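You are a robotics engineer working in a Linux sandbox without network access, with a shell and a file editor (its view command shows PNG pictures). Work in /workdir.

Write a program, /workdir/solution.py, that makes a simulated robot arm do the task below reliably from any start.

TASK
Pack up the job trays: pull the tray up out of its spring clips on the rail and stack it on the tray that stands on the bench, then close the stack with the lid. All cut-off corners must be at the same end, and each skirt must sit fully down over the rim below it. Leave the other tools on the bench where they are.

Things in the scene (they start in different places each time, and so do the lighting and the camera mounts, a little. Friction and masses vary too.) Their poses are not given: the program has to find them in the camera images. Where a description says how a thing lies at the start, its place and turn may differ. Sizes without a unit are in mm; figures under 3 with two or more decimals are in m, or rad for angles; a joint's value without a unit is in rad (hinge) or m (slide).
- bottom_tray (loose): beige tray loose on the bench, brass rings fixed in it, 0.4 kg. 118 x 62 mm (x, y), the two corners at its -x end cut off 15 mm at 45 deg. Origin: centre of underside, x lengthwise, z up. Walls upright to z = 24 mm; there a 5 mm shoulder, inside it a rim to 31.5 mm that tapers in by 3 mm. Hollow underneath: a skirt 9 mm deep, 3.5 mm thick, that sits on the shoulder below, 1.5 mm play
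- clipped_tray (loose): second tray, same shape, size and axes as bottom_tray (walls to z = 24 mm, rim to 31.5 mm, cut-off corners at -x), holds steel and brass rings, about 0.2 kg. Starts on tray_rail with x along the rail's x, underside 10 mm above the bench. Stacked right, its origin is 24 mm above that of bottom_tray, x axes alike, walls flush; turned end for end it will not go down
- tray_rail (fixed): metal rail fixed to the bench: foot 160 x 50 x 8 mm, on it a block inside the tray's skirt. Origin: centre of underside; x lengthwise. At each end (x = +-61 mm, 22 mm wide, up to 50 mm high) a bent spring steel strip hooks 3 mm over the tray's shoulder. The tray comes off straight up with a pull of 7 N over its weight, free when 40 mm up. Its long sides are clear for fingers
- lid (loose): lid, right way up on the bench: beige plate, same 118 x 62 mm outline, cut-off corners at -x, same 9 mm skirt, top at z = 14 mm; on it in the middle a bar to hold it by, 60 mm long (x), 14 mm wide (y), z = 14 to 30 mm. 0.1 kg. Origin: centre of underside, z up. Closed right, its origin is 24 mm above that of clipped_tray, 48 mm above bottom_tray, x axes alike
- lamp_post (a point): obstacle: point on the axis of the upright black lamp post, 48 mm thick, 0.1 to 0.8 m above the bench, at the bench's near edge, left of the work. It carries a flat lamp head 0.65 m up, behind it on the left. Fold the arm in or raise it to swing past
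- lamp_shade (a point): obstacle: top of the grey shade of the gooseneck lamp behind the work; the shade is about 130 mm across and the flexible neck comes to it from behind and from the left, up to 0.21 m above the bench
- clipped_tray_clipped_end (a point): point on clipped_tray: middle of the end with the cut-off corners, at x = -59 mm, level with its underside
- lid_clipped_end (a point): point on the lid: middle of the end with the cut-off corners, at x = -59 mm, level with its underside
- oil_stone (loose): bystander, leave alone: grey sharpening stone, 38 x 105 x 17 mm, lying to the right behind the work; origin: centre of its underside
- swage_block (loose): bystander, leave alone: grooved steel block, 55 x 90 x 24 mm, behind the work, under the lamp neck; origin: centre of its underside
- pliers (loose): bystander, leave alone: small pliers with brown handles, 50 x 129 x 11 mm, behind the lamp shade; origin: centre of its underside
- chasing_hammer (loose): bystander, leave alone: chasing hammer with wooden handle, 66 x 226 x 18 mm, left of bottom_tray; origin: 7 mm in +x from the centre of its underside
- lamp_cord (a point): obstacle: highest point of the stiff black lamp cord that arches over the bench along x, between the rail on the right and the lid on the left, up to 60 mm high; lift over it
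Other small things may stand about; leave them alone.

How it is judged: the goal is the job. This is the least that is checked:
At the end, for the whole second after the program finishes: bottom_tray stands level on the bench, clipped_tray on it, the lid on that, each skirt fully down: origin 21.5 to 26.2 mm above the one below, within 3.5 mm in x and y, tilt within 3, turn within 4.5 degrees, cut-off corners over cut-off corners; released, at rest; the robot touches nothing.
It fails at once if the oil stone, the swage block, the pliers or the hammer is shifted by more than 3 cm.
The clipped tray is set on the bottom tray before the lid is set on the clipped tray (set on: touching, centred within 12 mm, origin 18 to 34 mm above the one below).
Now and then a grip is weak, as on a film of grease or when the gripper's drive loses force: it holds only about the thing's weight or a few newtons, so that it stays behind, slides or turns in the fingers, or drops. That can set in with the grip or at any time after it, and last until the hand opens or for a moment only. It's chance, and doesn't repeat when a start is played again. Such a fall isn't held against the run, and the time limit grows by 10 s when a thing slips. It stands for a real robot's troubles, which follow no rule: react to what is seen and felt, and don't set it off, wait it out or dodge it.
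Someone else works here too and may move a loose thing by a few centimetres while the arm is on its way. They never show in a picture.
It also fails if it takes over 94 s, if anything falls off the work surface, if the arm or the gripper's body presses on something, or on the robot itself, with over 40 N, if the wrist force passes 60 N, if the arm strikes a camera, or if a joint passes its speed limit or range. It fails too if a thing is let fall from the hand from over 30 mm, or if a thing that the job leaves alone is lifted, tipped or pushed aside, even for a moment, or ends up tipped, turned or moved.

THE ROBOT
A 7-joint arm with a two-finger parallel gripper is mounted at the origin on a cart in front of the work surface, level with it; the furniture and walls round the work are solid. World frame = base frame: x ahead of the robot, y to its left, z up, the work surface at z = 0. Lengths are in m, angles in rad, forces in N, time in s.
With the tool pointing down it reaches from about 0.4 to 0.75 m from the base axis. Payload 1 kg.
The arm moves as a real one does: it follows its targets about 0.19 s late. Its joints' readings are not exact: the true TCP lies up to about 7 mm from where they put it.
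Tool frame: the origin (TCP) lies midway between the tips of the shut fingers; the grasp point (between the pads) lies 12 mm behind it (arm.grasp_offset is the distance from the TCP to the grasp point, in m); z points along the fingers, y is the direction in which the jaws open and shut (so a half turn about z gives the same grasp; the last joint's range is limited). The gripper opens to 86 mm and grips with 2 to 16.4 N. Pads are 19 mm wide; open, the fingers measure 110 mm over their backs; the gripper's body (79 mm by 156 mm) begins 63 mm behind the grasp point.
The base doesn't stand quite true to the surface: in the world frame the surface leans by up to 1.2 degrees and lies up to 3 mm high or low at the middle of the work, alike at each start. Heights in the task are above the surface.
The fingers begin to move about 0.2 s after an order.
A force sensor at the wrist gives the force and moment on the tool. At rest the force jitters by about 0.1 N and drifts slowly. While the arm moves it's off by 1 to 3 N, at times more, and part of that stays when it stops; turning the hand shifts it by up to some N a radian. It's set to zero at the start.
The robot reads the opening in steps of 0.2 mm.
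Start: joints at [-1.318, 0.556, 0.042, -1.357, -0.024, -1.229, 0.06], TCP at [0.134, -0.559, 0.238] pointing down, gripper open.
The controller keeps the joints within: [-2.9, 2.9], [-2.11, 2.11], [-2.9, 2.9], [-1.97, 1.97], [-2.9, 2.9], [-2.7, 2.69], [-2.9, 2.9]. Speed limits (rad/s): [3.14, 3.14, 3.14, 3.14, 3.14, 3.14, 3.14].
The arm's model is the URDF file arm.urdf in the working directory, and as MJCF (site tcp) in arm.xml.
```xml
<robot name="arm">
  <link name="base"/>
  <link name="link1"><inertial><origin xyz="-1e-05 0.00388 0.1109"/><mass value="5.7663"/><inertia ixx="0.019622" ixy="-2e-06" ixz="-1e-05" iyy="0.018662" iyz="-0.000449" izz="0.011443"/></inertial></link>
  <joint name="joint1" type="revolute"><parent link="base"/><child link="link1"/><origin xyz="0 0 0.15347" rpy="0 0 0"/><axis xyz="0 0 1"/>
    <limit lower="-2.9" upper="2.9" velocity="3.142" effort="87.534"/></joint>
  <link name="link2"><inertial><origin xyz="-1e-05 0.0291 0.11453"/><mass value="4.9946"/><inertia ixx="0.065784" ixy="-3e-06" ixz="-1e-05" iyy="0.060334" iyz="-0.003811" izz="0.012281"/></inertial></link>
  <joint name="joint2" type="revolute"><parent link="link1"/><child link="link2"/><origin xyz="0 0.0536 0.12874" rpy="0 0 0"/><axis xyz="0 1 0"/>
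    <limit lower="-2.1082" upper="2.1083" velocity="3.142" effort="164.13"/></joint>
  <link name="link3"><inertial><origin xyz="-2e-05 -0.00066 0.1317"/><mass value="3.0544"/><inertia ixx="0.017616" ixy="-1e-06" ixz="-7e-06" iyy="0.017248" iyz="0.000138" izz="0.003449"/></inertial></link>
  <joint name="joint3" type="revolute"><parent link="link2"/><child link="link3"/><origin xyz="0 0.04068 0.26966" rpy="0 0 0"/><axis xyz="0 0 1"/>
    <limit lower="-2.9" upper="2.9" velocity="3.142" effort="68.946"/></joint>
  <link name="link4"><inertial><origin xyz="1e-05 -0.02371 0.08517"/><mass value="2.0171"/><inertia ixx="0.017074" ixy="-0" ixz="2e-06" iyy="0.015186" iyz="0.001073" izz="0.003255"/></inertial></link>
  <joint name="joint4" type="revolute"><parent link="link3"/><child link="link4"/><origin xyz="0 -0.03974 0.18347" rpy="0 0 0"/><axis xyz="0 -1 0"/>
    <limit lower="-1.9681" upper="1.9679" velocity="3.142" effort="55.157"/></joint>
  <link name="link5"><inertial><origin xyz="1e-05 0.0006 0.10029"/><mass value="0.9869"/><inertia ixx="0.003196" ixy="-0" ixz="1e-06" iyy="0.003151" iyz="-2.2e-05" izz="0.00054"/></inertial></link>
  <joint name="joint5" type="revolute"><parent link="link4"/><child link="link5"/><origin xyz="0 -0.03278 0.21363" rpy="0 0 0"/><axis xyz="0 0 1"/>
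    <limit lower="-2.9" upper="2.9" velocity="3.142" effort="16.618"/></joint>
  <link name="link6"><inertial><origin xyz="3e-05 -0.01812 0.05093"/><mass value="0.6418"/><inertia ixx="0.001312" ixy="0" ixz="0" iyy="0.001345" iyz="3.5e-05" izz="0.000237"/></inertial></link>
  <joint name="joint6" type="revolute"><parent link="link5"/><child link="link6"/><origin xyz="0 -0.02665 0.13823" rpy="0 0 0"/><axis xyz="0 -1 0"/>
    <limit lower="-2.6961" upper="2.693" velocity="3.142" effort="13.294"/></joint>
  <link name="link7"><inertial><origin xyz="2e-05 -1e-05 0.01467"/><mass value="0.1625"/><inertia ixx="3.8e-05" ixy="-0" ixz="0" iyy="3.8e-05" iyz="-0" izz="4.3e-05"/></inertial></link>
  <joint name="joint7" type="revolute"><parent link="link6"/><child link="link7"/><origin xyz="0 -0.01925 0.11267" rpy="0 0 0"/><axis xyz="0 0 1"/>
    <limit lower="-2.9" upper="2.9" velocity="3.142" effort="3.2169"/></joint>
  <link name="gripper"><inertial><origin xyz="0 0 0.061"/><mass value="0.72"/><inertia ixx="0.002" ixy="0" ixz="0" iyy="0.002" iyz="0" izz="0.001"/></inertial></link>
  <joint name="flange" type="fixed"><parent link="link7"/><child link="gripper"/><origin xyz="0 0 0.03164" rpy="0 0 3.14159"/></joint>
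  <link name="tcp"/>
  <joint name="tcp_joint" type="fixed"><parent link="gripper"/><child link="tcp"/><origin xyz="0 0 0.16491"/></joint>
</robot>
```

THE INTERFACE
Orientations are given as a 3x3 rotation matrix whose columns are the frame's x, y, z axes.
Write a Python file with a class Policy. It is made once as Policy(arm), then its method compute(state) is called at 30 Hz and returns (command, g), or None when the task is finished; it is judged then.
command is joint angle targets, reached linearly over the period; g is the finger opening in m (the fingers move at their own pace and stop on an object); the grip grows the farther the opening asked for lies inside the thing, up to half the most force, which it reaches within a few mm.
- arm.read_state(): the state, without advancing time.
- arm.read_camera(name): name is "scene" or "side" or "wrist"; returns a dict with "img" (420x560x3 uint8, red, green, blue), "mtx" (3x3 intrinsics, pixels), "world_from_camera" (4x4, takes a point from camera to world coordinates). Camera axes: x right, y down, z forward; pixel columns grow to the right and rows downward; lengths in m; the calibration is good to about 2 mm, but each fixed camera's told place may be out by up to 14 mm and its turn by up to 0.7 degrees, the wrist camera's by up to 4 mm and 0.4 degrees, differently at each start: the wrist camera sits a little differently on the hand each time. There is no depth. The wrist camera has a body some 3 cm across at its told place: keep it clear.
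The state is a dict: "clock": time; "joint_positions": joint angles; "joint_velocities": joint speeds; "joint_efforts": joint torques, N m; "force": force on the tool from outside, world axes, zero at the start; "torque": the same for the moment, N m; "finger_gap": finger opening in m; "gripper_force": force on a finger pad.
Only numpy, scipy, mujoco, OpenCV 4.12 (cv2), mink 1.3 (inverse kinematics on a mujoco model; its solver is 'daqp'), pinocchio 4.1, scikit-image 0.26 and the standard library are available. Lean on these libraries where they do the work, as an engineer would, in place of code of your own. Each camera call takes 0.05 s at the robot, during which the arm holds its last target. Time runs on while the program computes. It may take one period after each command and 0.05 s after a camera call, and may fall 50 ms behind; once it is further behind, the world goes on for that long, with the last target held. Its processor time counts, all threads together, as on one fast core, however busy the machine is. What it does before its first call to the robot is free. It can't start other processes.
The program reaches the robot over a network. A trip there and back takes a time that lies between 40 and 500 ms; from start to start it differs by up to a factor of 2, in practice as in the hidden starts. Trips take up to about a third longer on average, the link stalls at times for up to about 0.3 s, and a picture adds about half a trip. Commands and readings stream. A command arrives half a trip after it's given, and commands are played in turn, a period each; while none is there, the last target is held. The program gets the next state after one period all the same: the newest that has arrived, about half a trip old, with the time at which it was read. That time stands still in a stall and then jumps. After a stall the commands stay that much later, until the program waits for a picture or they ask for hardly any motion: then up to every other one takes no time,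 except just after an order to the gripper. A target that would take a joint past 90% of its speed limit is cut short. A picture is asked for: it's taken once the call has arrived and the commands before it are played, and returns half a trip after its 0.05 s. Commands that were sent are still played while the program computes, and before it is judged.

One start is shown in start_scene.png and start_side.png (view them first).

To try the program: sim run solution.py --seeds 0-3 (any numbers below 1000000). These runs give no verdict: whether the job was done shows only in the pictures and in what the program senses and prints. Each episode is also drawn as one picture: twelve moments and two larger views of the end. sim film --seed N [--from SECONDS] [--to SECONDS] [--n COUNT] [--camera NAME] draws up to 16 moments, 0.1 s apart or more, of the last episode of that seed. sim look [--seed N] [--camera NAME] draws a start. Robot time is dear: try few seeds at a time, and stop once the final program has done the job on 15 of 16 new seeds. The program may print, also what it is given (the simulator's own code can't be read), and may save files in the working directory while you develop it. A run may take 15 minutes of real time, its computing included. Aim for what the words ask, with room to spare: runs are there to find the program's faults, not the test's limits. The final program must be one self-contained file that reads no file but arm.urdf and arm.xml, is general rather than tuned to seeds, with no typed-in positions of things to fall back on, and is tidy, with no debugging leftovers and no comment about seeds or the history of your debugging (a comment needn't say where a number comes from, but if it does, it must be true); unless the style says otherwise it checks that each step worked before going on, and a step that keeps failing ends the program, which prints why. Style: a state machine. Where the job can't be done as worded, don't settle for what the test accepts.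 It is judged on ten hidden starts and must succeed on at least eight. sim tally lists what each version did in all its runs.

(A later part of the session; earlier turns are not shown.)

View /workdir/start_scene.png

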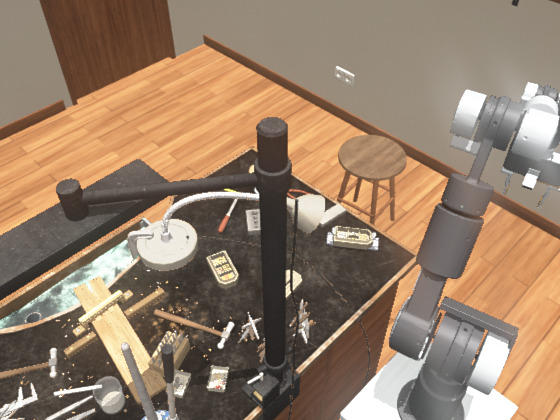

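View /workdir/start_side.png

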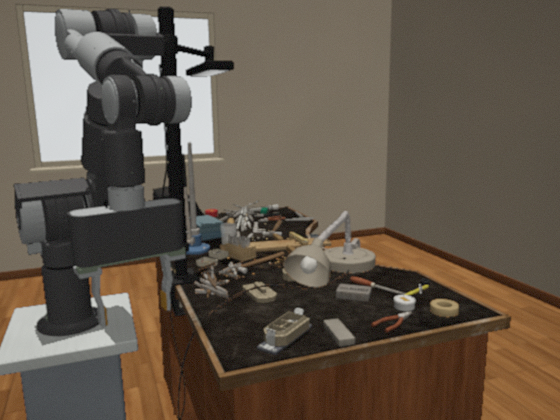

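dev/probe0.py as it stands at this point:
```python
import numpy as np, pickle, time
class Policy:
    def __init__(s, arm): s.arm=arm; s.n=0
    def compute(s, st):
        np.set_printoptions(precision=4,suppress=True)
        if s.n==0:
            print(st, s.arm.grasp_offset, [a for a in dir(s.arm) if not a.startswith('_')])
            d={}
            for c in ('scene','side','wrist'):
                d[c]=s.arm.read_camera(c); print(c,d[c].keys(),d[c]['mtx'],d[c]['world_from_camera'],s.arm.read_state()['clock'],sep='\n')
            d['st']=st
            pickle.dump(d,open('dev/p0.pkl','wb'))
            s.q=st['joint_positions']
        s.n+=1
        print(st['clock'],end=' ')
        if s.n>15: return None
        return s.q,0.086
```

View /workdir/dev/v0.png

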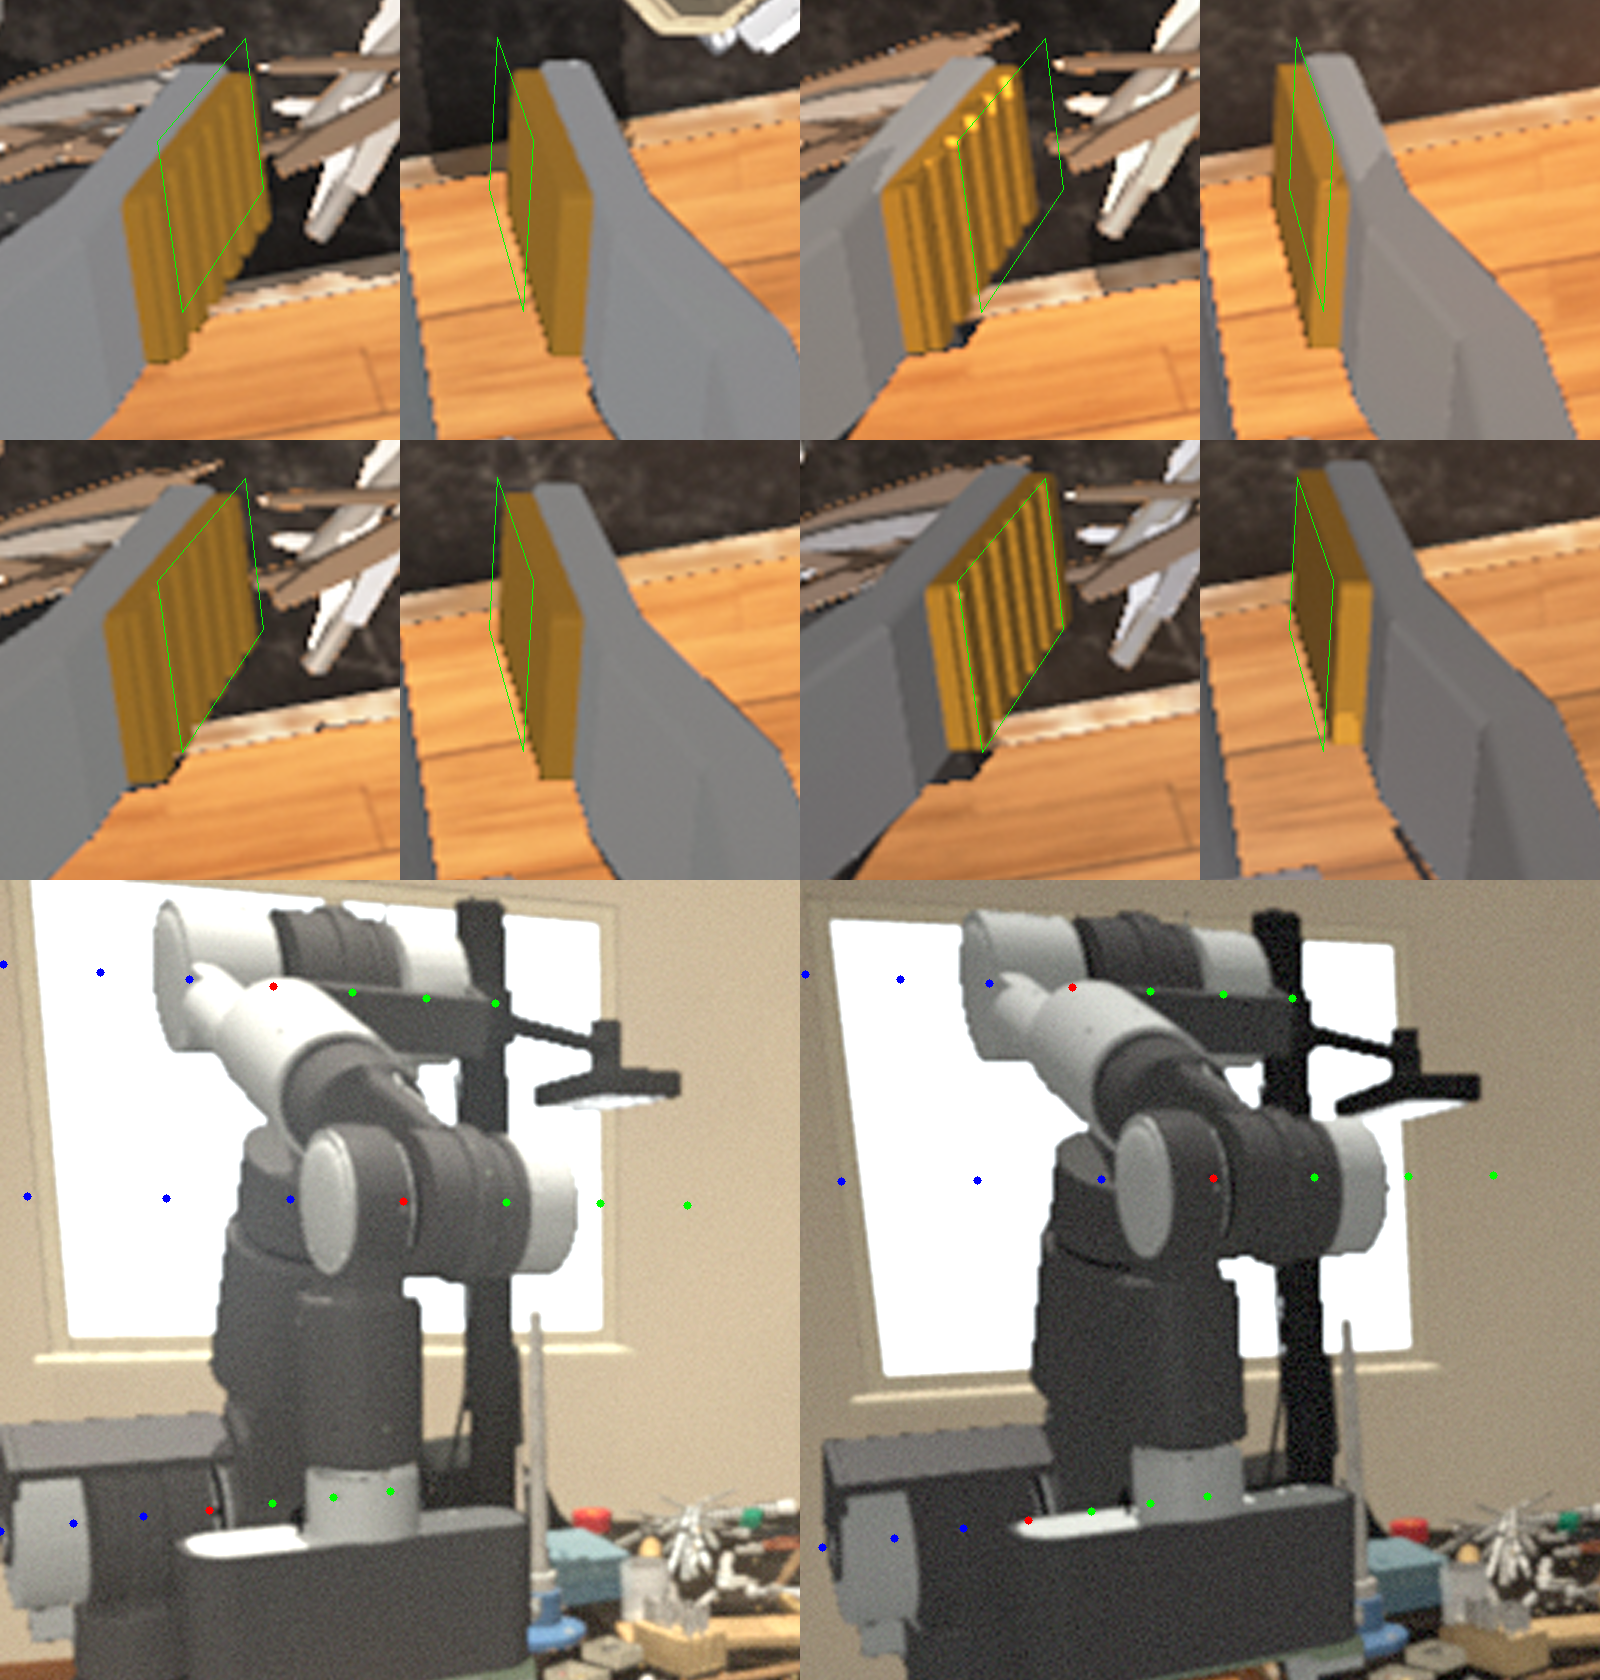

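```bash
cd /workdir; cat > solution.py <<'E'
"""Pack the job trays: clipped tray onto the bottom tray, then the lid on top.

Both moves run through the same state machine:

    SURVEY -> APPROACH -> GRASP -> LIFT -> CARRY -> AIM -> SEAT -> VERIFY -> next part / DONE

A state whose check fails goes back to an earlier one (by way of PUT_DOWN or SURVEY if the
grip has slipped). A state that is entered too often for one part ends the program.

All poses come from the wrist camera, by fitting the parts' known outline to its pictures.
The held part and the tray under it are measured from the same spot, just short of the
stack, so that the errors of the camera mount and of the joint readings mostly cancel.
"""
from collections import Counter
from dataclasses import dataclass
from enum import Enum, auto

import cv2
import mink
import mujoco
import numpy as np
from numpy.linalg import inv, norm
from scipy.interpolate import PchipInterpolator
from scipy.ndimage import gaussian_filter1d, uniform_filter1d
from scipy.optimize import least_squares
from scipy.spatial.transform import Rotation, Slerp

cv2.setNumThreads(1)

MM = 1e-3
DEG = np.pi / 180
RATE = 30

# ---------------------------------------------------------------- the parts

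OUTLINE = MM * np.array([(59, -31), (59, 31), (-44, 31), (-59, 16), (-59, -16), (-44, -31)])
STACK_PITCH = 24 * MM


@dataclass(frozen=True)
class Part:
    name: str
    wall: float      # height of the upright outer wall
    width: float     # width between the pads when gripped
    tip_z: float     # height of the finger tips in the part when gripped
    opening: float   # finger opening just before gripping and after letting go
    leans: tuple     # leans of the hand about the jaw axis, best first


# Leaning back at the rail keeps the wrist camera clear of the lamp shade.
BOTTOM = Part("bottom tray", 24 * MM, 62 * MM, 0, 0, ())
TRAY = Part("clipped tray", 24 * MM, 62 * MM, 4 * MM, 82 * MM, (12 * DEG, 6 * DEG, 0, -6 * DEG))
LID = Part("lid", 14 * MM, 14 * MM, 17.5 * MM, 44 * MM, (0, 6 * DEG, 12 * DEG, -6 * DEG))

# ---------------------------------------------------------------- the robot

OPEN = 86 * MM
SHUT = 0.0
JOINT1_MAX = -0.13     # keeps the elbow on the right: the lamp post is on the left
TRAVEL_Z = 0.27        # finger tips pass over the gooseneck lamp
CARRY_Z = 0.09         # underside of a carried part passes over the clips and the cord
INNER_LANE = 0.435     # x of the nearest reach, along which parts pass in front of the lamp
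HOVER = 70 * MM        # height above a grip from which it is measured
STAND_OFF = 52 * MM    # the hand stops this far short of the stack to see it
SURVEY_VIEWS = ((-0.55, 0.50), (0.13, 0.61), (-0.15, 0.50))  # bearing and reach of the hand
BUMP_FORCE = 15.0
TOUCH_FORCE = 4.0
MAX_VISITS = 6

# How far a part may be from where it is expected: x, y, z, roll, pitch, yaw in its own frame.
LEVEL = np.array([0.015, 0.015, 0.010, 0.008, 0.008, 0.15])
ASKEW = np.array([0.015, 0.015, 0.015, 0.15, 0.15, 0.15])
GRIPPED = np.array([0.008, 0.001, 0.008, 0.015, 0.20, 0.015])


# ---------------------------------------------------------------- geometry

def pose(position=(0, 0, 0), rotvec=(0, 0, 0)):
    T = np.eye(4)
    T[:3, :3] = cv2.Rodrigues(np.array(rotvec, float))[0]
    T[:3, 3] = position
    return T


def apply(T, points):
    return np.asarray(points) @ T[:3, :3].T + T[:3, 3]


def raised(T, dz):
    return pose((0, 0, dz)) @ T


def at_height(T, z):
    return raised(T, z - T[2, 3])


def yaw_of(T):
    return np.arctan2(T[1, 0], T[0, 0])


def tilt_of(T):
    return np.arccos(np.clip(T[2, 2], -1, 1))


def levelled(T):
    return pose(T[:3, 3], (0, 0, yaw_of(T)))


def distance(A, B):
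    return norm(A[:3, 3] - B[:3, 3])


def angle(A, B):
    return Rotation.from_matrix(A[:3, :3].T @ B[:3, :3]).magnitude()


def hand_down(position, yaw=0.0, lean=0.0):
    """Tool pose with the camera towards `yaw` and the wrist leaning the other way."""
    return pose(position, (0, 0, yaw)) @ pose(rotvec=(0, -lean, 0)) @ pose(rotvec=(np.pi, 0, 0))


def prism(*heights):
    return np.array([(x, y, z) for z in heights for x, y in OUTLINE])


def box(xs, ys, zs):
    return np.array([(x, y, z) for x in xs for y in ys for z in zs])


# ---------------------------------------------------------------- vision

def beigeness(rgb):
    """High on the parts, lit or shaded; low on the bench, the rail and the fingers."""
    grey = rgb.mean(-1)
    hue = (2 * rgb[..., 1] - rgb[..., 0] - rgb[..., 2]) / (grey + 10)
    return np.clip(hue, -0.06, 0.12) + 0.04 * np.clip((grey - 110) / 100, 0, 1)


def goldness(rgb):
    """High on brass, higher still on the finger pads."""
    return (rgb[..., 1] - rgb[..., 2]) / (rgb[..., 1] + 10)


def sample(image, pixels):
    return cv2.remap(image, pixels.astype(np.float32), None, cv2.INTER_LINEAR,
                     borderMode=cv2.BORDER_REPLICATE)


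def outline_templates(cell):
    """Filters that answer to a beige outline on a plain ground, one for each turn."""
    half = int(0.08 / cell)
    disc = cv2.getStructuringElement(cv2.MORPH_ELLIPSE, (7, 7))
    templates = {}
    for yaw in np.arange(0, 360, 10) * DEG:
        corners = apply(pose(rotvec=(0, 0, yaw)), prism(0))[:, :2] / cell + half
        body = np.zeros((2 * half + 1,) * 2, np.uint8)
        cv2.fillPoly(body, [np.round(corners * 16).astype(np.int32)], 1, shift=4)
        inner, outer = body - cv2.erode(body, disc), cv2.dilate(body, disc) - body
        templates[yaw] = np.float32(0.7 * inner / inner.sum() + 0.3 * body / body.sum()
                                    - outer / outer.sum())
    return templates


PLAN_CELL = 3 * MM
TEMPLATES = outline_templates(PLAN_CELL)


@dataclass
class Fit:
    pose: np.ndarray
    quality: float   # share of the visible outline that lies on an edge in the picture


class View:
    """One wrist picture, with the poses of the tool and the camera when it was taken."""

    def __init__(self, shot, tool, mount, gap):
        self.rgb = np.asarray(shot["img"], np.float32)
        self.K = np.asarray(shot["mtx"])
        self.tool, self.camera, self.gap = tool, tool @ mount, gap
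        self.clear = np.zeros(self.rgb.shape[:2], np.float32)
        self.clear[4:-4, 4:-4] = 1
        for side in (-1, 1):
            ys = side * (gap / 2 + MM * np.array([-2, 14, 24]))
            self.hide(apply(tool, np.r_[box((-0.013, 0.013), ys[:2], (0.003,)),
                                        box((-0.015, 0.015), ys[::2], (-0.06,))]))
        beige = beigeness(cv2.GaussianBlur(self.rgb, (0, 0), 1.0))
        self.beige = np.clip((beige - np.median(beige[::4, ::4])) / 0.05, 0, 1)

    def project(self, points, camera=None):
        camera = self.camera if camera is None else camera
        p = (points - camera[:3, 3]) @ (camera[:3, :3] @ self.K.T)
        return p[..., :2] / p[..., 2:]

    def hide(self, points):
        """Ignore what lies behind the convex body with these corners."""
        cv2.fillConvexPoly(self.clear, cv2.convexHull(self.project(points).astype(np.int32)), 0)

    def mount_shift(self):
        """Where the camera sits relative to its assumed place, from the pads; None if unclear."""
        pads = [apply(self.tool, box((-9.5 * MM, 9.5 * MM),
                                     side * (self.gap / 2 + MM * np.array([0, 2.7])),
                                     (0, -23 * MM))) for side in (-1, 1)]

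        def expected(shift):
            camera = pose(self.tool[:3, :3] @ shift) @ self.camera
            hulls = [cv2.convexHull(np.float32(self.project(pad, camera))) for pad in pads]
            return np.array([(m["m10"] / m["m00"], m["m01"] / m["m00"], m["m00"])
                             for m in map(cv2.moments, hulls)])

        gold = (goldness(self.rgb) > 0.5).astype(np.uint8)
        gold = cv2.morphologyEx(gold, cv2.MORPH_OPEN, np.ones((3, 3), np.uint8))
        _, _, stats, centres = cv2.connectedComponentsWithStats(gold)
        seen = []
        for u, v, area in expected(np.zeros(3)):
            alike = np.abs(stats[:, cv2.CC_STAT_AREA] / area - 1) < 0.3
            matches = centres[alike & (norm(centres - (u, v), axis=1) < 25)]
            if len(matches) != 1:
                return None
            seen.append(matches[0])
        shift = np.zeros(3)
        for _ in range(3):
            now = expected(shift)[:, :2].ravel()
            slopes = [(expected(shift + MM * axis)[:, :2].ravel() - now) / MM for axis in np.eye(3)]
            shift += np.linalg.lstsq(np.transpose(slopes), np.ravel(seen) - now, rcond=None)[0]
        return shift

    def candidates(self, count=4, height=20 * MM):
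        """Rough poses of the best part-shaped beige patches, found in a plan of the bench."""
        eye, axis = self.camera[:3, 3], self.camera[:3, 2]
        depth = eye[2] - height
        steps = np.arange(-0.75 * depth, 0.75 * depth, PLAN_CELL)
        dx, dy = np.meshgrid(steps, steps)
        grid = eye - axis * depth / axis[2] + np.dstack([dx, dy, 0 * dx])
        pixels = self.project(grid)
        seen = sample(self.clear, pixels) > 0.5
        plan = np.where(seen, sample(self.beige, pixels), np.float32(0.3))
        scores = np.array([cv2.filter2D(plan, -1, t) for t in TEMPLATES.values()])
        best = scores.max(0) * seen
        for _ in range(count):
            row, col = np.unravel_index(best.argmax(), best.shape)
            if best[row, col] < 0.3:
                return
            yield pose((*grid[row, col, :2], 0), (0, 0, list(TEMPLATES)[scores[:, row, col].argmax()]))
            best[norm(grid - grid[row, col], axis=-1) < 0.04] = 0

    def silhouette(self, T, wall):
        """Points and tangents, in the part's frame, of the edges that bound its picture."""
        eye = apply(inv(T), self.camera[:3, 3])
        points, tangents = [], []
        for a, b in zip(OUTLINE, np.roll(OUTLINE, -1, 0)):
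            length = norm(b - a)
            t = (b - a) / length
            wall_seen = (eye[:2] - a) @ (t[1], -t[0]) > 0
            for s in np.linspace(4 * MM, length - 4 * MM, int(length / (3.5 * MM))):
                points.append((*(a + s * t), 0 if wall_seen else wall))
                tangents.append((*t, 0))
        return np.array(points), np.array(tangents)

    def edges_near(self, pixels, normals, reach):
        """The clearest step out of beige along each normal, and whether there is one."""
        offsets = np.arange(-reach - 6, reach + 6.1, 0.5)
        along = normals[:, None, ::-1] * (1, -1)
        lines = pixels[:, None] + offsets[:, None] * normals[:, None]
        colour = np.mean([sample(self.rgb, lines + k * along) for k in range(-2, 3)], axis=0)
        beige = uniform_filter1d(beigeness(colour), 7, axis=1)
        step = np.roll(beige, 6, 1) - np.roll(beige, -7, 1)
        slope = norm(gaussian_filter1d(colour, 1.2, axis=1, order=1), axis=-1)
        sharpness = np.minimum(slope / (colour.mean(-1) + 10) / 0.08, 1)
        peak = (slope >= np.roll(slope, 1, 1)) & (slope > np.roll(slope, -1, 1))
        score = np.where(peak & (np.abs(offsets) <= reach), step * sharpness, 0)
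        rows, i = np.arange(len(pixels)), score.argmax(1)
        before, at, after = slope[rows, i - 1], slope[rows, i], slope[rows, i + 1]
        shift = offsets[i] + 0.25 * (after - before) / np.maximum(2 * at - before - after, 1e-6)
        return pixels + shift[:, None] * normals, score[rows, i] > 0.015

    def refine(self, prior, wall, spread, start=np.zeros(6)):
        """Pull the outline onto the picture's edges; `start` is in units of `spread`."""
        def moved(x):
            return prior @ pose(*np.split(x * spread, 2))

        def errors(x):
            return np.sum((self.project(apply(moved(x), points)) - edges) * normals, axis=1)

        def residuals(x):
            e = errors(x)[found] / (reach / 5)
            return np.r_[np.sign(e) * np.sqrt(np.log1p(e * e)), x]

        x = start
        for reach in (12, 6, 3):
            T = moved(x)
            points, tangents = self.silhouette(T, wall)
            pixels = self.project(apply(T, points))
            along = self.project(apply(T, points + MM * tangents)) - pixels
            normals = along[:, ::-1] * (-1, 1) / norm(along, axis=1, keepdims=True)
            visible = sample(self.clear, pixels[None])[0] > 0.5
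            edges, found = self.edges_near(pixels, normals, reach)
            found &= visible
            x = least_squares(residuals, x, method="lm", max_nfev=70, xtol=1e-3, ftol=1e-3).x
        hits = found & (np.abs(errors(x)) < 1.2)
        ends_seen = np.sum(hits & (tangents[:, 1] != 0)) >= 4
        return Fit(moved(x), ends_seen * hits.sum() / max(visible.sum(), 40))

    def scatter(self, prior, wall, spread):
        """Cross-entropy search for a pose with beige just inside its outline and none outside."""
        points, tangents = (a[::2] for a in self.silhouette(prior, wall))
        outward = np.cross(tangents, (0, 0, 1))
        rng = np.random.default_rng(0)
        mean, covariance = np.zeros(6), 2 * np.eye(6)
        for band in MM * np.array([7, 5, 4, 3, 2, 1.5]):
            x = rng.multivariate_normal(mean, covariance, 800)
            turns = Rotation.from_rotvec(x[:, 3:] * spread[3:]).as_matrix().transpose(0, 2, 1)
            shifts = x[:, None, :3] * spread[:3]
            inner, outer = (self.project(apply(prior, (points + d * outward) @ turns + shifts))
                            for d in (-band, band))
            contrast = sample(self.beige, inner) - sample(self.beige, outer)
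            seen = sample(self.clear, inner) * sample(self.clear, outer)
            score = np.mean(contrast * seen + 0.4 * (1 - seen), axis=1)
            elite = x[np.argsort(score - 0.002 * np.sum(x * x, axis=1))[-40:]]
            mean, covariance = elite.mean(0), 1.5 * np.cov(elite.T)
        return mean

    def track(self, part, prior, spread, least=0.55):
        """The fit of a part that is expected near `prior`, or None."""
        fit = self.refine(prior, part.wall, spread)
        if fit.quality < 0.85:
            other = self.refine(prior, part.wall, spread, self.scatter(prior, part.wall, spread))
            fit = max(fit, other, key=lambda f: f.quality)
        return fit if fit.quality >= least else None

    def identify(self, T):
        """Brass at both ends: bottom tray; at one: clipped tray; at neither: lid."""
        shares = []
        for xs in (range(20, 48), range(-46, -20)):
            pixels = self.project(apply(T, MM * box(xs, range(-16, 17, 2), (15,))))[None]
            if sample(self.beige, pixels).mean() < 0.4:
                return None
            shares.append(np.mean(goldness(sample(self.rgb, pixels)) > 0.33))
        if min(shares) > 0.7:
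            return None
        return (LID, TRAY, BOTTOM)[sum(int(share > 0.07) for share in shares)]

    def find_parts(self, spread, least):
        """The best fit for each part that shows anywhere in the picture."""
        found = {}
        for rough in self.candidates():
            part = self.identify(rough)
            if part is None:
                continue
            for turn in (0, np.pi):
                fit = self.track(part, rough @ pose(rotvec=(0, 0, turn)), spread, least)
                if fit and fit.pose[2, 3] > -0.025 and self.identify(fit.pose) is part:
                    if part not in found or fit.quality > found[part].quality:
                        found[part] = fit
        return found


# ---------------------------------------------------------------- motion

class Kinematics:
    """Where the joint limits forbid a pose, the hand keeps its place and tilts."""

    def __init__(self):
        model = mujoco.MjModel.from_xml_path("arm.xml")
        model.jnt_range[:] += (0.03, -0.03)
        model.jnt_range[0, 1] = JOINT1_MAX
        self.config = mink.Configuration(model)
        self.limits = [mink.ConfigurationLimit(model)]
        self.reach = mink.FrameTask("tcp", "site", position_cost=1.0, orientation_cost=0.04)
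        self.posture = mink.PostureTask(model, cost=5e-4 * np.eye(7)[2])
        self.posture.set_target(np.zeros(7))

    def tool(self, q):
        self.config.update(np.array(q, float))
        return self.config.get_transform_frame_to_world("tcp", "site").as_matrix()

    def solve(self, T, q, steps):
        self.config.update(q)
        self.reach.set_target(mink.SE3.from_matrix(T))
        for _ in range(steps):
            dq = mink.solve_ik(self.config, [self.reach, self.posture], 1.0, "daqp",
                               damping=2e-7, limits=self.limits)
            self.config.integrate_inplace(dq, min(1.0, 0.2 / max(np.abs(dq).max(), 1e-9)))
        return self.config.q

    def path(self, q, goals):
        """Joint positions along straight lines through the goals, and the distance covered."""
        path, covered, start = [q], [0.0], self.tool(q)
        for goal in goals:
            length = max(distance(start, goal), 0.15 * angle(start, goal), 1e-5)
            turn = Slerp((0, 1), Rotation.from_matrix([start[:3, :3], goal[:3, :3]]))
            count = int(length / 0.015) + 1
            for s in np.arange(1, count + 1) / count:
                T = pose((1 - s) * start[:3, 3] + s * goal[:3, 3], turn(s).as_rotvec())
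                path.append(self.solve(T, path[-1], 8 if s == 1 else 3))
                covered.append(covered[-1] + length / count)
            start = goal
        return np.array(path), np.array(covered)


class Robot:
    """Motion and sensing. The generators yield one (joint targets, opening) per period."""

    def __init__(self, arm):
        self.arm = arm
        self.kinematics = Kinematics()
        self.state = arm.read_state()
        self.q = np.array(self.state["joint_positions"], float)
        self.opening = OPEN
        self.told_mount = inv(self.tool) @ arm.read_camera("wrist")["world_from_camera"]
        self.mount = self.told_mount
        self.mount_known = False

    @property
    def tool(self):
        return self.kinematics.tool(self.state["joint_positions"])

    @property
    def target(self):
        return self.kinematics.tool(self.q)

    @property
    def force(self):
        return np.array(self.state["force"])

    @property
    def gap(self):
        return self.state["finger_gap"]

    def look(self):
        shot = self.arm.read_camera("wrist")
        tool = shot["world_from_camera"] @ inv(self.told_mount)
        if not self.mount_known:
            shift = View(shot, tool, self.mount, self.gap).mount_shift()
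            if shift is not None and norm(shift) < 8 * MM:
                self.mount, self.mount_known = pose(shift) @ self.mount, True
        return View(shot, tool, self.mount, self.gap)

    def wait(self, seconds):
        for _ in range(round(seconds * RATE)):
            yield self.q, self.opening

    def settle(self):
        """Wait until the arm has caught up with its target."""
        yield from self.wait(0.35)
        for _ in range(RATE):
            behind = np.abs(self.state["joint_positions"] - self.q).max()
            if behind < 0.004 and np.abs(self.state["joint_velocities"]).max() < 0.02:
                return
            yield self.q, self.opening

    def set_fingers(self, opening):
        """Order an opening and wait until the fingers stand still."""
        self.opening = opening
        yield from self.wait(0.45)
        for _ in range(12):
            gap, clock = self.gap, self.state["clock"]
            yield from self.wait(0.15)
            if abs(self.gap - gap) < 0.3 * MM and self.state["clock"] > clock + 0.08:
                return

    def move(self, *goals, speed=0.25, stop=None):
        """Move through the goals at this mean speed. Returns False if `stop()` cut it short.

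        Without a `stop`, the move is cut short by a bump.
        """
        stop = stop or self.force_guard(BUMP_FORCE)
        path, covered = self.kinematics.path(self.q, goals)
        curve = PchipInterpolator(covered / covered[-1], path)
        duration = max(covered[-1] / speed, 2.2 * np.sqrt(covered[-1]), 0.15)
        for _ in range(2):
            t = np.linspace(0, 1, int(duration * RATE) + 2)
            commands = curve(t ** 3 * (10 - 15 * t + 6 * t * t))
            duration *= max(1, np.abs(np.diff(commands, axis=0)).max() * RATE / 1.8)
        for self.q in commands[1:]:
            yield self.q, self.opening
            if stop():
                nearest = norm(commands - self.state["joint_positions"], axis=1).argmin()
                yield from self.glide(commands[nearest])
                return False
        return True

    def glide(self, q):
        """Go straight to nearby joint positions."""
        count = int(np.abs(q - self.q).max() * RATE / 1.0) + 2
        for self.q in np.linspace(self.q, q, count)[1:]:
            yield self.q, self.opening

    def force_guard(self, limit):
        """A test for whether the wrist force has changed by `limit` since now."""
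        base = self.force
        return lambda: norm(self.force - base) > limit

    def touch_guard(self, limit=TOUCH_FORCE):
        """A test for whether something has begun to bear the hand from below."""
        base = self.force[2]
        return lambda: self.force[2] - base > limit

    def travel(self, goal):
        """Take the empty hand to `goal`, over the lamp unless it is close by."""
        start = self.target
        over = []
        if norm(goal[:2, 3] - start[:2, 3]) > 0.06:
            over = [at_height(T, TRAVEL_Z) for T in (start, goal) if T[2, 3] < TRAVEL_Z - 0.04]
        for T in (*over, goal):
            if not (yield from self.move(T, speed=0.3)):
                return False
        yield from self.settle()
        return True


# ---------------------------------------------------------------- the state machine

class State(Enum):
    SURVEY = auto()
    APPROACH = auto()
    GRASP = auto()
    LIFT = auto()
    CARRY = auto()
    AIM = auto()
    SEAT = auto()
    VERIFY = auto()
    PUT_DOWN = auto()
    DONE = auto()


class Policy:
    """Each state is a generator of commands that returns the next state and the reason."""

    def __init__(self, arm):
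        self.robot = Robot(arm)
        self.part, self.base = TRAY, BOTTOM   # what is being moved, and what it goes on
        self.poses = {}                       # last seen pose of each part
        self.grip = None                      # tool pose in the frame of the part being moved
        self.visits = Counter()
        self.commands = self.run()

    def compute(self, state):
        self.robot.state = state
        return next(self.commands, None)

    def run(self):
        handlers = {State.SURVEY: self.survey, State.APPROACH: self.approach,
                    State.GRASP: self.grasp, State.LIFT: self.lift, State.CARRY: self.carry,
                    State.AIM: self.aim, State.SEAT: self.seat, State.VERIFY: self.verify,
                    State.PUT_DOWN: self.put_down}
        state, why = State.SURVEY, "start"
        while state is not State.DONE:
            self.visits[self.part, state] += 1
            if self.visits[self.part, state] > MAX_VISITS:
                print(f"Giving up on the {self.part.name} at {state.name}: {why}")
                if self.holding():
                    yield from self.put_down()
                return
            state, why = yield from handlers[state]()
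            print(f"{self.robot.state['clock']:5.1f} s  {why} -> {state.name}")

    # ---- helpers

    def holding(self):
        return self.robot.opening == SHUT and self.robot.gap > 4 * MM

    def grip_is_square(self):
        return abs(self.robot.gap - self.part.width) < 4 * MM

    def slip_guard(self, limit=BUMP_FORCE):
        bumped = self.robot.force_guard(limit)
        return lambda: bumped() or not self.grip_is_square()

    def choose_grip(self):
        """The first of the part's grips that the arm can reach, else the nearest miss."""
        kinematics, misses = self.robot.kinematics, []
        for lean in self.part.leans:
            grip = hand_down((0, 0, self.part.tip_z + 0.012), 0, lean) @ pose((0, 0, 0.012))
            goal = self.poses[self.part] @ grip
            miss = angle(goal, kinematics.tool(kinematics.solve(goal, self.robot.q, 30)))
            if miss < (3 if self.part is LID else 1) * DEG:
                return grip
            misses.append((miss, grip))
        return min(misses, key=lambda m: m[0])[1]

    def update(self, view, part, prior):
        """Refit a resting part near `prior`; a level pose is preferred. False if not seen."""
        level = view.track(part, levelled(prior), LEVEL)
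        if level is None or level.quality < 0.85:
            askew = view.track(part, prior, ASKEW)
            if askew and (level is None or askew.quality > level.quality + 0.08):
                level = askew
        if level:
            self.poses[part] = level.pose
        return level is not None

    def measure_grip(self, view):
        """Refit the part in the hand. False if not seen."""
        fit = view.track(self.part, view.tool @ inv(self.grip), GRIPPED)
        if fit:
            self.grip = inv(fit.pose) @ view.tool
        return fit is not None

    def stack_viewpoint(self):
        """Upright hand pose with the camera above the stack's square end."""
        base = levelled(self.poses[self.base])
        return at_height(base @ hand_down((-STAND_OFF, 0, 0)), CARRY_Z + self.part.tip_z + base[2, 3])

    # ---- states

    def survey(self):
        """Look over the bench from above until the parts still to be handled are found."""
        robot = self.robot
        first = not self.poses
        wanted = {BOTTOM, TRAY, LID} if first else {self.part} | ({self.base} - set(self.poses))
        robot.opening = OPEN
        spots = [hand_down((reach * np.cos(bearing), reach * np.sin(bearing), TRAVEL_Z), bearing)
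                 for bearing, reach in SURVEY_VIEWS]
        if not first:
            spots.sort(key=lambda spot: distance(spot, robot.target))
        found = {}
        for spot in spots:
            yield from robot.travel(spot)
            for part, fit in robot.look().find_parts(LEVEL if first else ASKEW, 0.55).items():
                if part in wanted and (part not in found or fit.quality > found[part].quality):
                    found[part] = fit
            if all(part in found and found[part].quality > 0.8 for part in wanted):
                break
        self.poses.update({part: fit.pose for part, fit in found.items()})
        missing = [part.name for part in (self.part, self.base) if part in wanted - set(found)]
        if missing:
            return State.SURVEY, "cannot find the " + " or the ".join(missing)
        return State.APPROACH, "parts found"

    def approach(self):
        """Hover over the part and measure it from close by."""
        robot = self.robot
        if self.part not in self.poses:
            return State.SURVEY, f"{self.part.name} not seen yet"
        robot.opening = OPEN
        expected = self.poses[self.part]
        self.grip = self.choose_grip()
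        if not (yield from robot.travel(raised(expected @ self.grip, HOVER))):
            return State.SURVEY, "bumped into something"
        if not self.update(robot.look(), self.part, expected):
            return State.SURVEY, f"{self.part.name} is not where it was"
        if distance(self.poses[self.part], expected) > 15 * MM:
            return State.APPROACH, f"{self.part.name} has moved"
        return State.GRASP, f"{self.part.name} measured"

    def grasp(self):
        """Lower the fingers round the part, see that it is still there, and close them."""
        robot = self.robot
        expected = self.poses[self.part]
        goal = expected @ self.grip
        robot.opening = self.part.opening
        arrived = yield from robot.move(raised(goal, 40 * MM), goal, speed=0.06,
                                        stop=robot.force_guard(8.0))
        yield from robot.settle()
        moved = self.update(robot.look(), self.part, expected) and \
            norm((self.poses[self.part] - expected)[:2, 3]) > 5 * MM
        if arrived and not moved:
            yield from robot.set_fingers(SHUT)
            if self.grip_is_square():
                self.grip = inv(expected) @ robot.tool
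                return State.LIFT, f"{self.part.name} gripped"
            yield from robot.set_fingers(self.part.opening)
        yield from robot.move(raised(goal, HOVER), stop=lambda: False)
        return State.APPROACH, f"missed the {self.part.name}"

    def lift(self):
        """Pull the part straight up, then measure how it sits in the hand."""
        robot = self.robot
        top = at_height(robot.target, CARRY_Z + self.part.tip_z)
        lifted = yield from robot.move(top, speed=0.06, stop=self.slip_guard(30.0))
        yield from robot.settle()
        if not (lifted and self.grip_is_square()):
            return State.PUT_DOWN, f"{self.part.name} slipped"
        if not self.measure_grip(robot.look()):
            return State.PUT_DOWN, f"{self.part.name} not seen in the hand"
        if tilt_of(robot.tool @ inv(self.grip) @ pose()) > tilt_of(self.poses[self.part]) + 12 * DEG:
            return State.PUT_DOWN, f"{self.part.name} turned in the fingers"
        return State.CARRY, f"{self.part.name} lifted"

    def carry(self):
        """Take the part to the stack, low down and in front of the lamp shade."""
        robot = self.robot
        start, goal = robot.target, self.stack_viewpoint()
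        lane = []
        for y in (-0.2, -0.09):
            if start[1, 3] < y - 0.01:
                lane.append(hand_down((INNER_LANE, y, goal[2, 3] + 0.01), yaw_of(start) / 2))
        arrived = yield from robot.move(*lane, goal, speed=0.2, stop=self.slip_guard())
        yield from robot.settle()
        if not self.grip_is_square():
            return State.PUT_DOWN, f"{self.part.name} slipped"
        if not arrived:
            yield from robot.move(raised(robot.target, 30 * MM), stop=lambda: False)
            return State.CARRY, "bumped into something"
        return State.AIM, f"{self.part.name} at the stack"

    def aim(self):
        """Measure the held part and the tray it goes on in one picture."""
        robot = self.robot
        expected = self.poses[self.base]
        view = self.look_past_part()
        if self.update(view, self.base, expected):
            if distance(self.poses[self.base], expected) < 12 * MM:
                return State.SEAT, f"{self.base.name} measured"
            return State.CARRY, f"{self.base.name} has moved"
        yield from robot.move(raised(robot.target @ pose((-0.04, 0, 0)), 0.09))
        yield from robot.settle()
        self.update(self.look_past_part(), self.base, expected)
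        return State.CARRY, f"{self.base.name} is not where it was"

    def look_past_part(self):
        view = self.robot.look()
        self.measure_grip(view)
        view.hide(apply(view.tool @ inv(self.grip), prism(0, self.part.wall) * (1.04, 1.08, 1)))
        return view

    def seat(self):
        """Lower the skirt over the rim until the shoulder bears the part, and let go."""
        robot = self.robot
        goal = raised(levelled(self.poses[self.base]), STACK_PITCH) @ self.grip
        above = raised(goal, 14 * MM)
        yield from robot.move(raised(goal, 35 * MM), above, speed=0.09, stop=self.slip_guard())
        yield from robot.settle()
        if not self.grip_is_square():
            return State.PUT_DOWN, f"{self.part.name} slipped"
        touched = robot.touch_guard()
        if (yield from robot.move(raised(goal, 2 * MM), speed=0.02, stop=touched)):
            yield from robot.move(raised(goal, -6 * MM), speed=0.006, stop=touched)
        yield from robot.settle()
        height = robot.tool[2, 3] - goal[2, 3]
        if height > 3 * MM and self.visits[self.part, State.SEAT] % 2:
            yield from robot.move(raised(robot.target, 35 * MM), stop=lambda: False)
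            return State.CARRY, f"{self.part.name} stopped {height / MM:.1f} mm high"
        yield from robot.set_fingers(self.part.opening)
        yield from robot.move(raised(robot.target, 45 * MM))
        return State.VERIFY, f"{self.part.name} released {height / MM:+.1f} mm from its seat"

    def verify(self):
        """See that the released part lies level, one pitch above the one below."""
        robot = self.robot
        seat = raised(levelled(self.poses[self.base]), STACK_PITCH)
        robot.opening = OPEN
        yield from robot.move(seat @ hand_down((-STAND_OFF, 0.018, self.part.wall + HOVER)))
        yield from robot.settle()
        fit = robot.look().track(self.part, seat, ASKEW)
        if fit is None:
            return State.SURVEY, f"{self.part.name} is not on the stack"
        self.poses[self.part] = fit.pose
        height, tilt = fit.pose[2, 3] - seat[2, 3], tilt_of(fit.pose)
        report = f"({height / MM:+.1f} mm, tilt {tilt / DEG:.1f} deg)"
        if abs(height) > 3 * MM or tilt > 3 * DEG:
            return State.APPROACH, f"{self.part.name} is not fully down {report}"
        if self.part is LID:
            return State.DONE, f"lid is down {report}"
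        self.part, self.base = LID, TRAY
        return State.APPROACH, f"clipped tray is down {report}"

    def put_down(self):
        """After a slip: lower whatever is still held until it rests, and only then open."""
        robot = self.robot
        start = robot.target
        yield from robot.set_fingers(SHUT)
        if self.holding():
            touched = robot.touch_guard(6.0)
            yield from robot.move(at_height(start, 2 * MM), speed=0.025,
                                  stop=lambda: touched() or not self.holding())
        yield from robot.set_fingers(self.part.opening)
        yield from robot.move(at_height(start, max(start[2, 3], CARRY_Z)), stop=lambda: False)
        if norm((start - self.poses[self.part])[:2, 3]) < 30 * MM:
            return State.APPROACH, "hand is free"
        return State.SURVEY, "hand is free"
E
cat > dev/tail.py <<'E'

# ---- development logging
import pickle as _pk, os as _os, time as _tm
_LOG={'views':[],'trace':[],'tracks':[]}
_vi=View.__init__
def _vinit(s,shot,tool,mount,gap):
    _vi(s,shot,tool,mount,gap); s.idx=len(_LOG['views']); _LOG['views'].append((dict(shot),tool,mount,gap,_LOG['trace'][-1][0] if _LOG['trace'] else 0))
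View.__init__=_vinit
_tr=View.track
def _track(s,part,prior,spread,least=0.55):
    f=_tr(s,part,prior,spread,0.0); _LOG['tracks'].append((s.idx,part.name,prior,spread,f.pose,f.quality)); return f if f.quality>=least else None
View.track=_track
_P=Policy
class Policy(_P):
    def compute(s,st):
        if not hasattr(s,'fn'): s.fn=f'dev/log/{_tm.time():.3f}.pkl'; print('LOG',s.fn); s.f=open(s.fn,'wb'); s.n={k:0 for k in _LOG}
        r=_P.compute(s,st)
        _LOG['trace'].append((st['clock'],*s.robot.tool[:3,3],*s.robot.target[:3,3],*st['force'],st['finger_gap'],st['gripper_force'],*st['joint_positions']))
        _pk.dump({k:v[s.n[k]:] for k,v in _LOG.items()},s.f); s.f.flush(); s.n={k:len(v) for k,v in _LOG.items()}
        return r
E
mkdir -p dev/log
cat > dev/run.sh <<'E'
#!/bin/bash
cd /workdir; cat solution.py dev/tail.py $2 > dev/logged.py
sim run dev/logged.py --seeds $1 | tee dev/out.txt
awk '/^seed [0-9]+:/{s=$2; sub(":","",s)} /LOG/{system("mv " $2 " dev/log/s" s ".pkl")}' dev/out.txt
E
chmod +x dev/run.sh
cat > dev/g.py <<'E'
import pickle,glob,time,sys
sys.path.insert(0,'.')
from solution import *
np.set_printoptions(precision=4,suppress=True,linewidth=200)
F=[pickle.load(open(f,'rb')) for f in sorted(glob.glob('dev/s1_*'))]
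K=Kinematics();d=pickle.load(open('dev/p0.pkl','rb'));X=inv(K.tool(d['st']['joint_positions']))@d['wrist']['world_from_camera']
for f,o in F:
    for c in o:
        v=View(c,c['world_from_camera']@inv(X),X,c['st']['finger_gap']);s=v.mount_shift();t=time.process_time()
        print(None if s is None else (s*1e3).round(2),{p.name:(f.pose[:3,3].round(3).tolist(),round(float(yaw_of(f.pose)),2),round(float(f.quality),2)) for p,f in v.find_parts(LEVEL,.55).items()},round(time.process_time()-t,2))
    print()
q=np.array(d['st']['joint_positions'])
G=[hand_down((r*np.cos(b),r*np.sin(b),TRAVEL_Z),b) for b,r in SURVEY_VIEWS]+[hand_down((.4,-.22,.27),.6,.21),hand_down((.4,-.22,.014),.6,.21),hand_down((.4,-.22,.1),.6,.21),hand_down((.435,-.09,.1),.3),hand_down((.52,.1,.1),0),hand_down((.57,.1,.03),0,.21),hand_down((.7,.2,.03),-.4,.21),hand_down((.47,.03,.27),1.9),hand_down((.47,.03,.02),1.9),hand_down((.7,.2,.06),.4)]
for g in G:
    t=time.process_time();p,c=K.path(q,[g]);t=time.process_time()-t;q=p[-1];T=K.tool(q);print(q.round(2),round(distance(T,g)*1e3,2),round(angle(T,g)/DEG,2),(np.abs(np.diff(p,axis=0)).max(1)/np.diff(c)).max().round(1),round(t,3))
E
python3 dev/g.py
```

```text
[ 1.79 -1.71  5.07] {'lid': ([0.515, 0.024, -0.002], 1.32, 0.94), 'clipped tray': ([0.406, -0.221, 0.008], 0.56, 0.89)} 0.78
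[ 1.82 -1.69  4.95] {'lid': ([0.51, 0.027, -0.011], 1.32, 0.96), 'clipped tray': ([0.404, -0.221, 0.009], 0.56, 0.91), 'bottom tray': ([0.663, 0.112, 0.001], -0.37, 1.0)} 0.48
[ 1.84 -1.69  5.01] {'lid': ([0.51, 0.021, -0.003], 1.32, 0.99), 'bottom tray': ([0.66, 0.111, -0.001], -0.37, 0.99), 'clipped tray': ([0.396, -0.23, -0.006], 0.56, 0.67)} 0.75
[ 1.88 -1.69  5.1 ] {'lid': ([0.512, 0.022, -0.003], 1.32, 1.0), 'bottom tray': ([0.662, 0.112, -0.001], -0.37, 0.91)} 0.71

[1.27 2.17 4.59] {'lid': ([0.485, 0.012, -0.005], 1.42, 0.78), 'clipped tray': ([0.409, -0.315, 0.007], 0.24, 0.94)} 0.92
[1.21 2.21 4.41] {'lid': ([0.478, 0.014, -0.015], 1.41, 1.0), 'bottom tray': ([0.678, 0.128, -0.002], 0.32, 1.0)} 0.71
[1.26 2.17 4.55] {'lid': ([0.478, 0.008, -0.005], 1.41, 0.81)} 0.43
[1.3  2.19 4.56] {'lid': ([0.483, 0.006, -0.004], 1.42, 1.0), 'bottom tray': ([0.689, 0.135, -0.018], 0.32, 0.76)} 0.83

[ 2.65 -1.04  3.23] {'clipped tray': ([0.432, -0.236, -0.005], 0.13, 0.82), 'lid': ([0.531, 0.027, -0.006], 1.77, 0.78)} 0.94
[ 2.65 -1.04  3.23] {'lid': ([0.526, 0.028, -0.01], 1.78, 0.91), 'clipped tray': ([0.424, -0.246, -0.011], 0.13, 0.93), 'bottom tray': ([0.659, 0.075, -0.003], -0.16, 1.0)} 0.68
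[ 2.56 -1.04  3.26] {'bottom tray': ([0.657, 0.076, -0.006], -0.15, 1.0), 'lid': ([0.522, 0.025, -0.011], 1.78, 1.0)} 0.57
[ 2.64 -1.06  3.56] {'lid': ([0.525, 0.028, -0.007], 1.78, 1.0), 'bottom tray': ([0.656, 0.077, -0.003], -0.16, 1.0)} 0.59

[-0.6  -0.58  5.55] {'clipped tray': ([0.396, -0.319, 0.01], 0.24, 0.94), 'lid': ([0.491, 0.039, -0.022], 1.91, 0.94)} 0.58
[-0.58 -0.59  5.5 ] {'lid': ([0.487, 0.019, -0.003], 1.91, 0.96), 'bottom tray': ([0.596, 0.073, -0.0], 0.18, 1.0), 'clipped tray': ([0.392, -0.318, 0.008], 0.23, 0.84)} 0.54
[-0.57 -0.58  5.56] {'bottom tray': ([0.581, 0.094, -0.001], 0.18, 1.0), 'lid': ([0.485, 0.018, -0.004], 1.9, 0.82)} 0.41
[-0.5  -0.58  5.53] {'lid': ([0.485, 0.017, -0.003], 1.91, 0.99), 'bottom tray': ([0.58, 0.092, -0.001], 0.18, 1.0)} 0.55

None {'lid': ([0.498, 0.013, -0.006], 1.57, 1.0), 'clipped tray': ([0.497, -0.305, 0.007], 0.22, 0.86)} 0.77
None {'lid': ([0.493, 0.017, -0.017], 1.57, 0.98), 'bottom tray': ([0.662, 0.115, -0.005], -0.29, 0.99)} 0.48
None {'bottom tray': ([0.66, 0.114, -0.006], -0.3, 0.99), 'lid': ([0.494, 0.012, -0.008], 1.57, 0.89)} 0.37
None {'lid': ([0.493, 0.011, -0.008], 1.57, 0.98), 'bottom tray': ([0.66, 0.113, -0.006], -0.29, 0.9)} 0.32

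[-3.15 -1.45  2.19] {'lid': ([0.517, -0.01, -0.009], 1.66, 0.97), 'clipped tray': ([0.464, -0.243, 0.0], 0.2, 0.89)} 0.75
[-3.15 -1.46  2.13] {'lid': ([0.512, -0.009, -0.012], 1.66, 0.99), 'clipped tray': ([0.455, -0.249, -0.01], 0.19, 0.82)} 0.84
[-3.23 -1.46  2.2 ] {'lid': ([0.509, -0.011, -0.01], 1.68, 0.81), 'clipped tray': ([0.458, -0.243, 0.005], 0.19, 0.59)} 0.6
[-3.14 -1.48  2.13] {'lid': ([0.506, -0.014, -0.006], 1.66, 1.0)} 0.64

[-0.5   0.38  0.   -1.54 -0.   -1.21  0.05] 0.0 0.0 2.9 0.026
[-0.13  0.55  0.51 -1.3  -0.26 -1.37  0.24] 0.0 0.0 2.8 0.022
[-0.13  0.38  0.04 -1.55 -0.02 -1.21  0.06] 0.0 0.0 2.7 0.01
[-0.58  0.25  0.   -1.73  0.22 -1.09 -1.28] 0.0 0.0 8.3 0.012
[-0.52  0.7  -0.11 -1.94  0.59 -0.5  -1.72] 0.0 0.0 3.1 0.013
[-0.57  0.5  -0.03 -1.94  0.35 -0.65 -1.46] 0.0 0.0 3.1 0.004
[-0.14  0.51 -0.02 -1.94  0.01 -0.7  -0.46] 0.0 0.0 8.8 0.006
[-0.13  0.57  0.52 -1.83 -0.37 -0.84  0.58] 0.0 0.0 5.5 0.009
[-0.13  0.69  0.5  -1.94 -0.77 -0.51  0.91] 0.12 1.48 5.8 0.004
[-0.13  1.    0.9  -1.45 -1.06 -1.07  1.44] 0.0 0.01 4.3 0.007
[-0.13  0.26  0.32 -1.71 -0.09 -1.18 -1.69] 0.0 0.0 9.3 0.017
[-0.13  0.67  0.31 -1.94 -0.26 -0.64 -1.57] 0.37 4.48 2.7 0.01
[-0.13  1.04  0.96 -1.18 -0.82 -1.3   0.37] 0.0 0.01 7.0 0.015
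```

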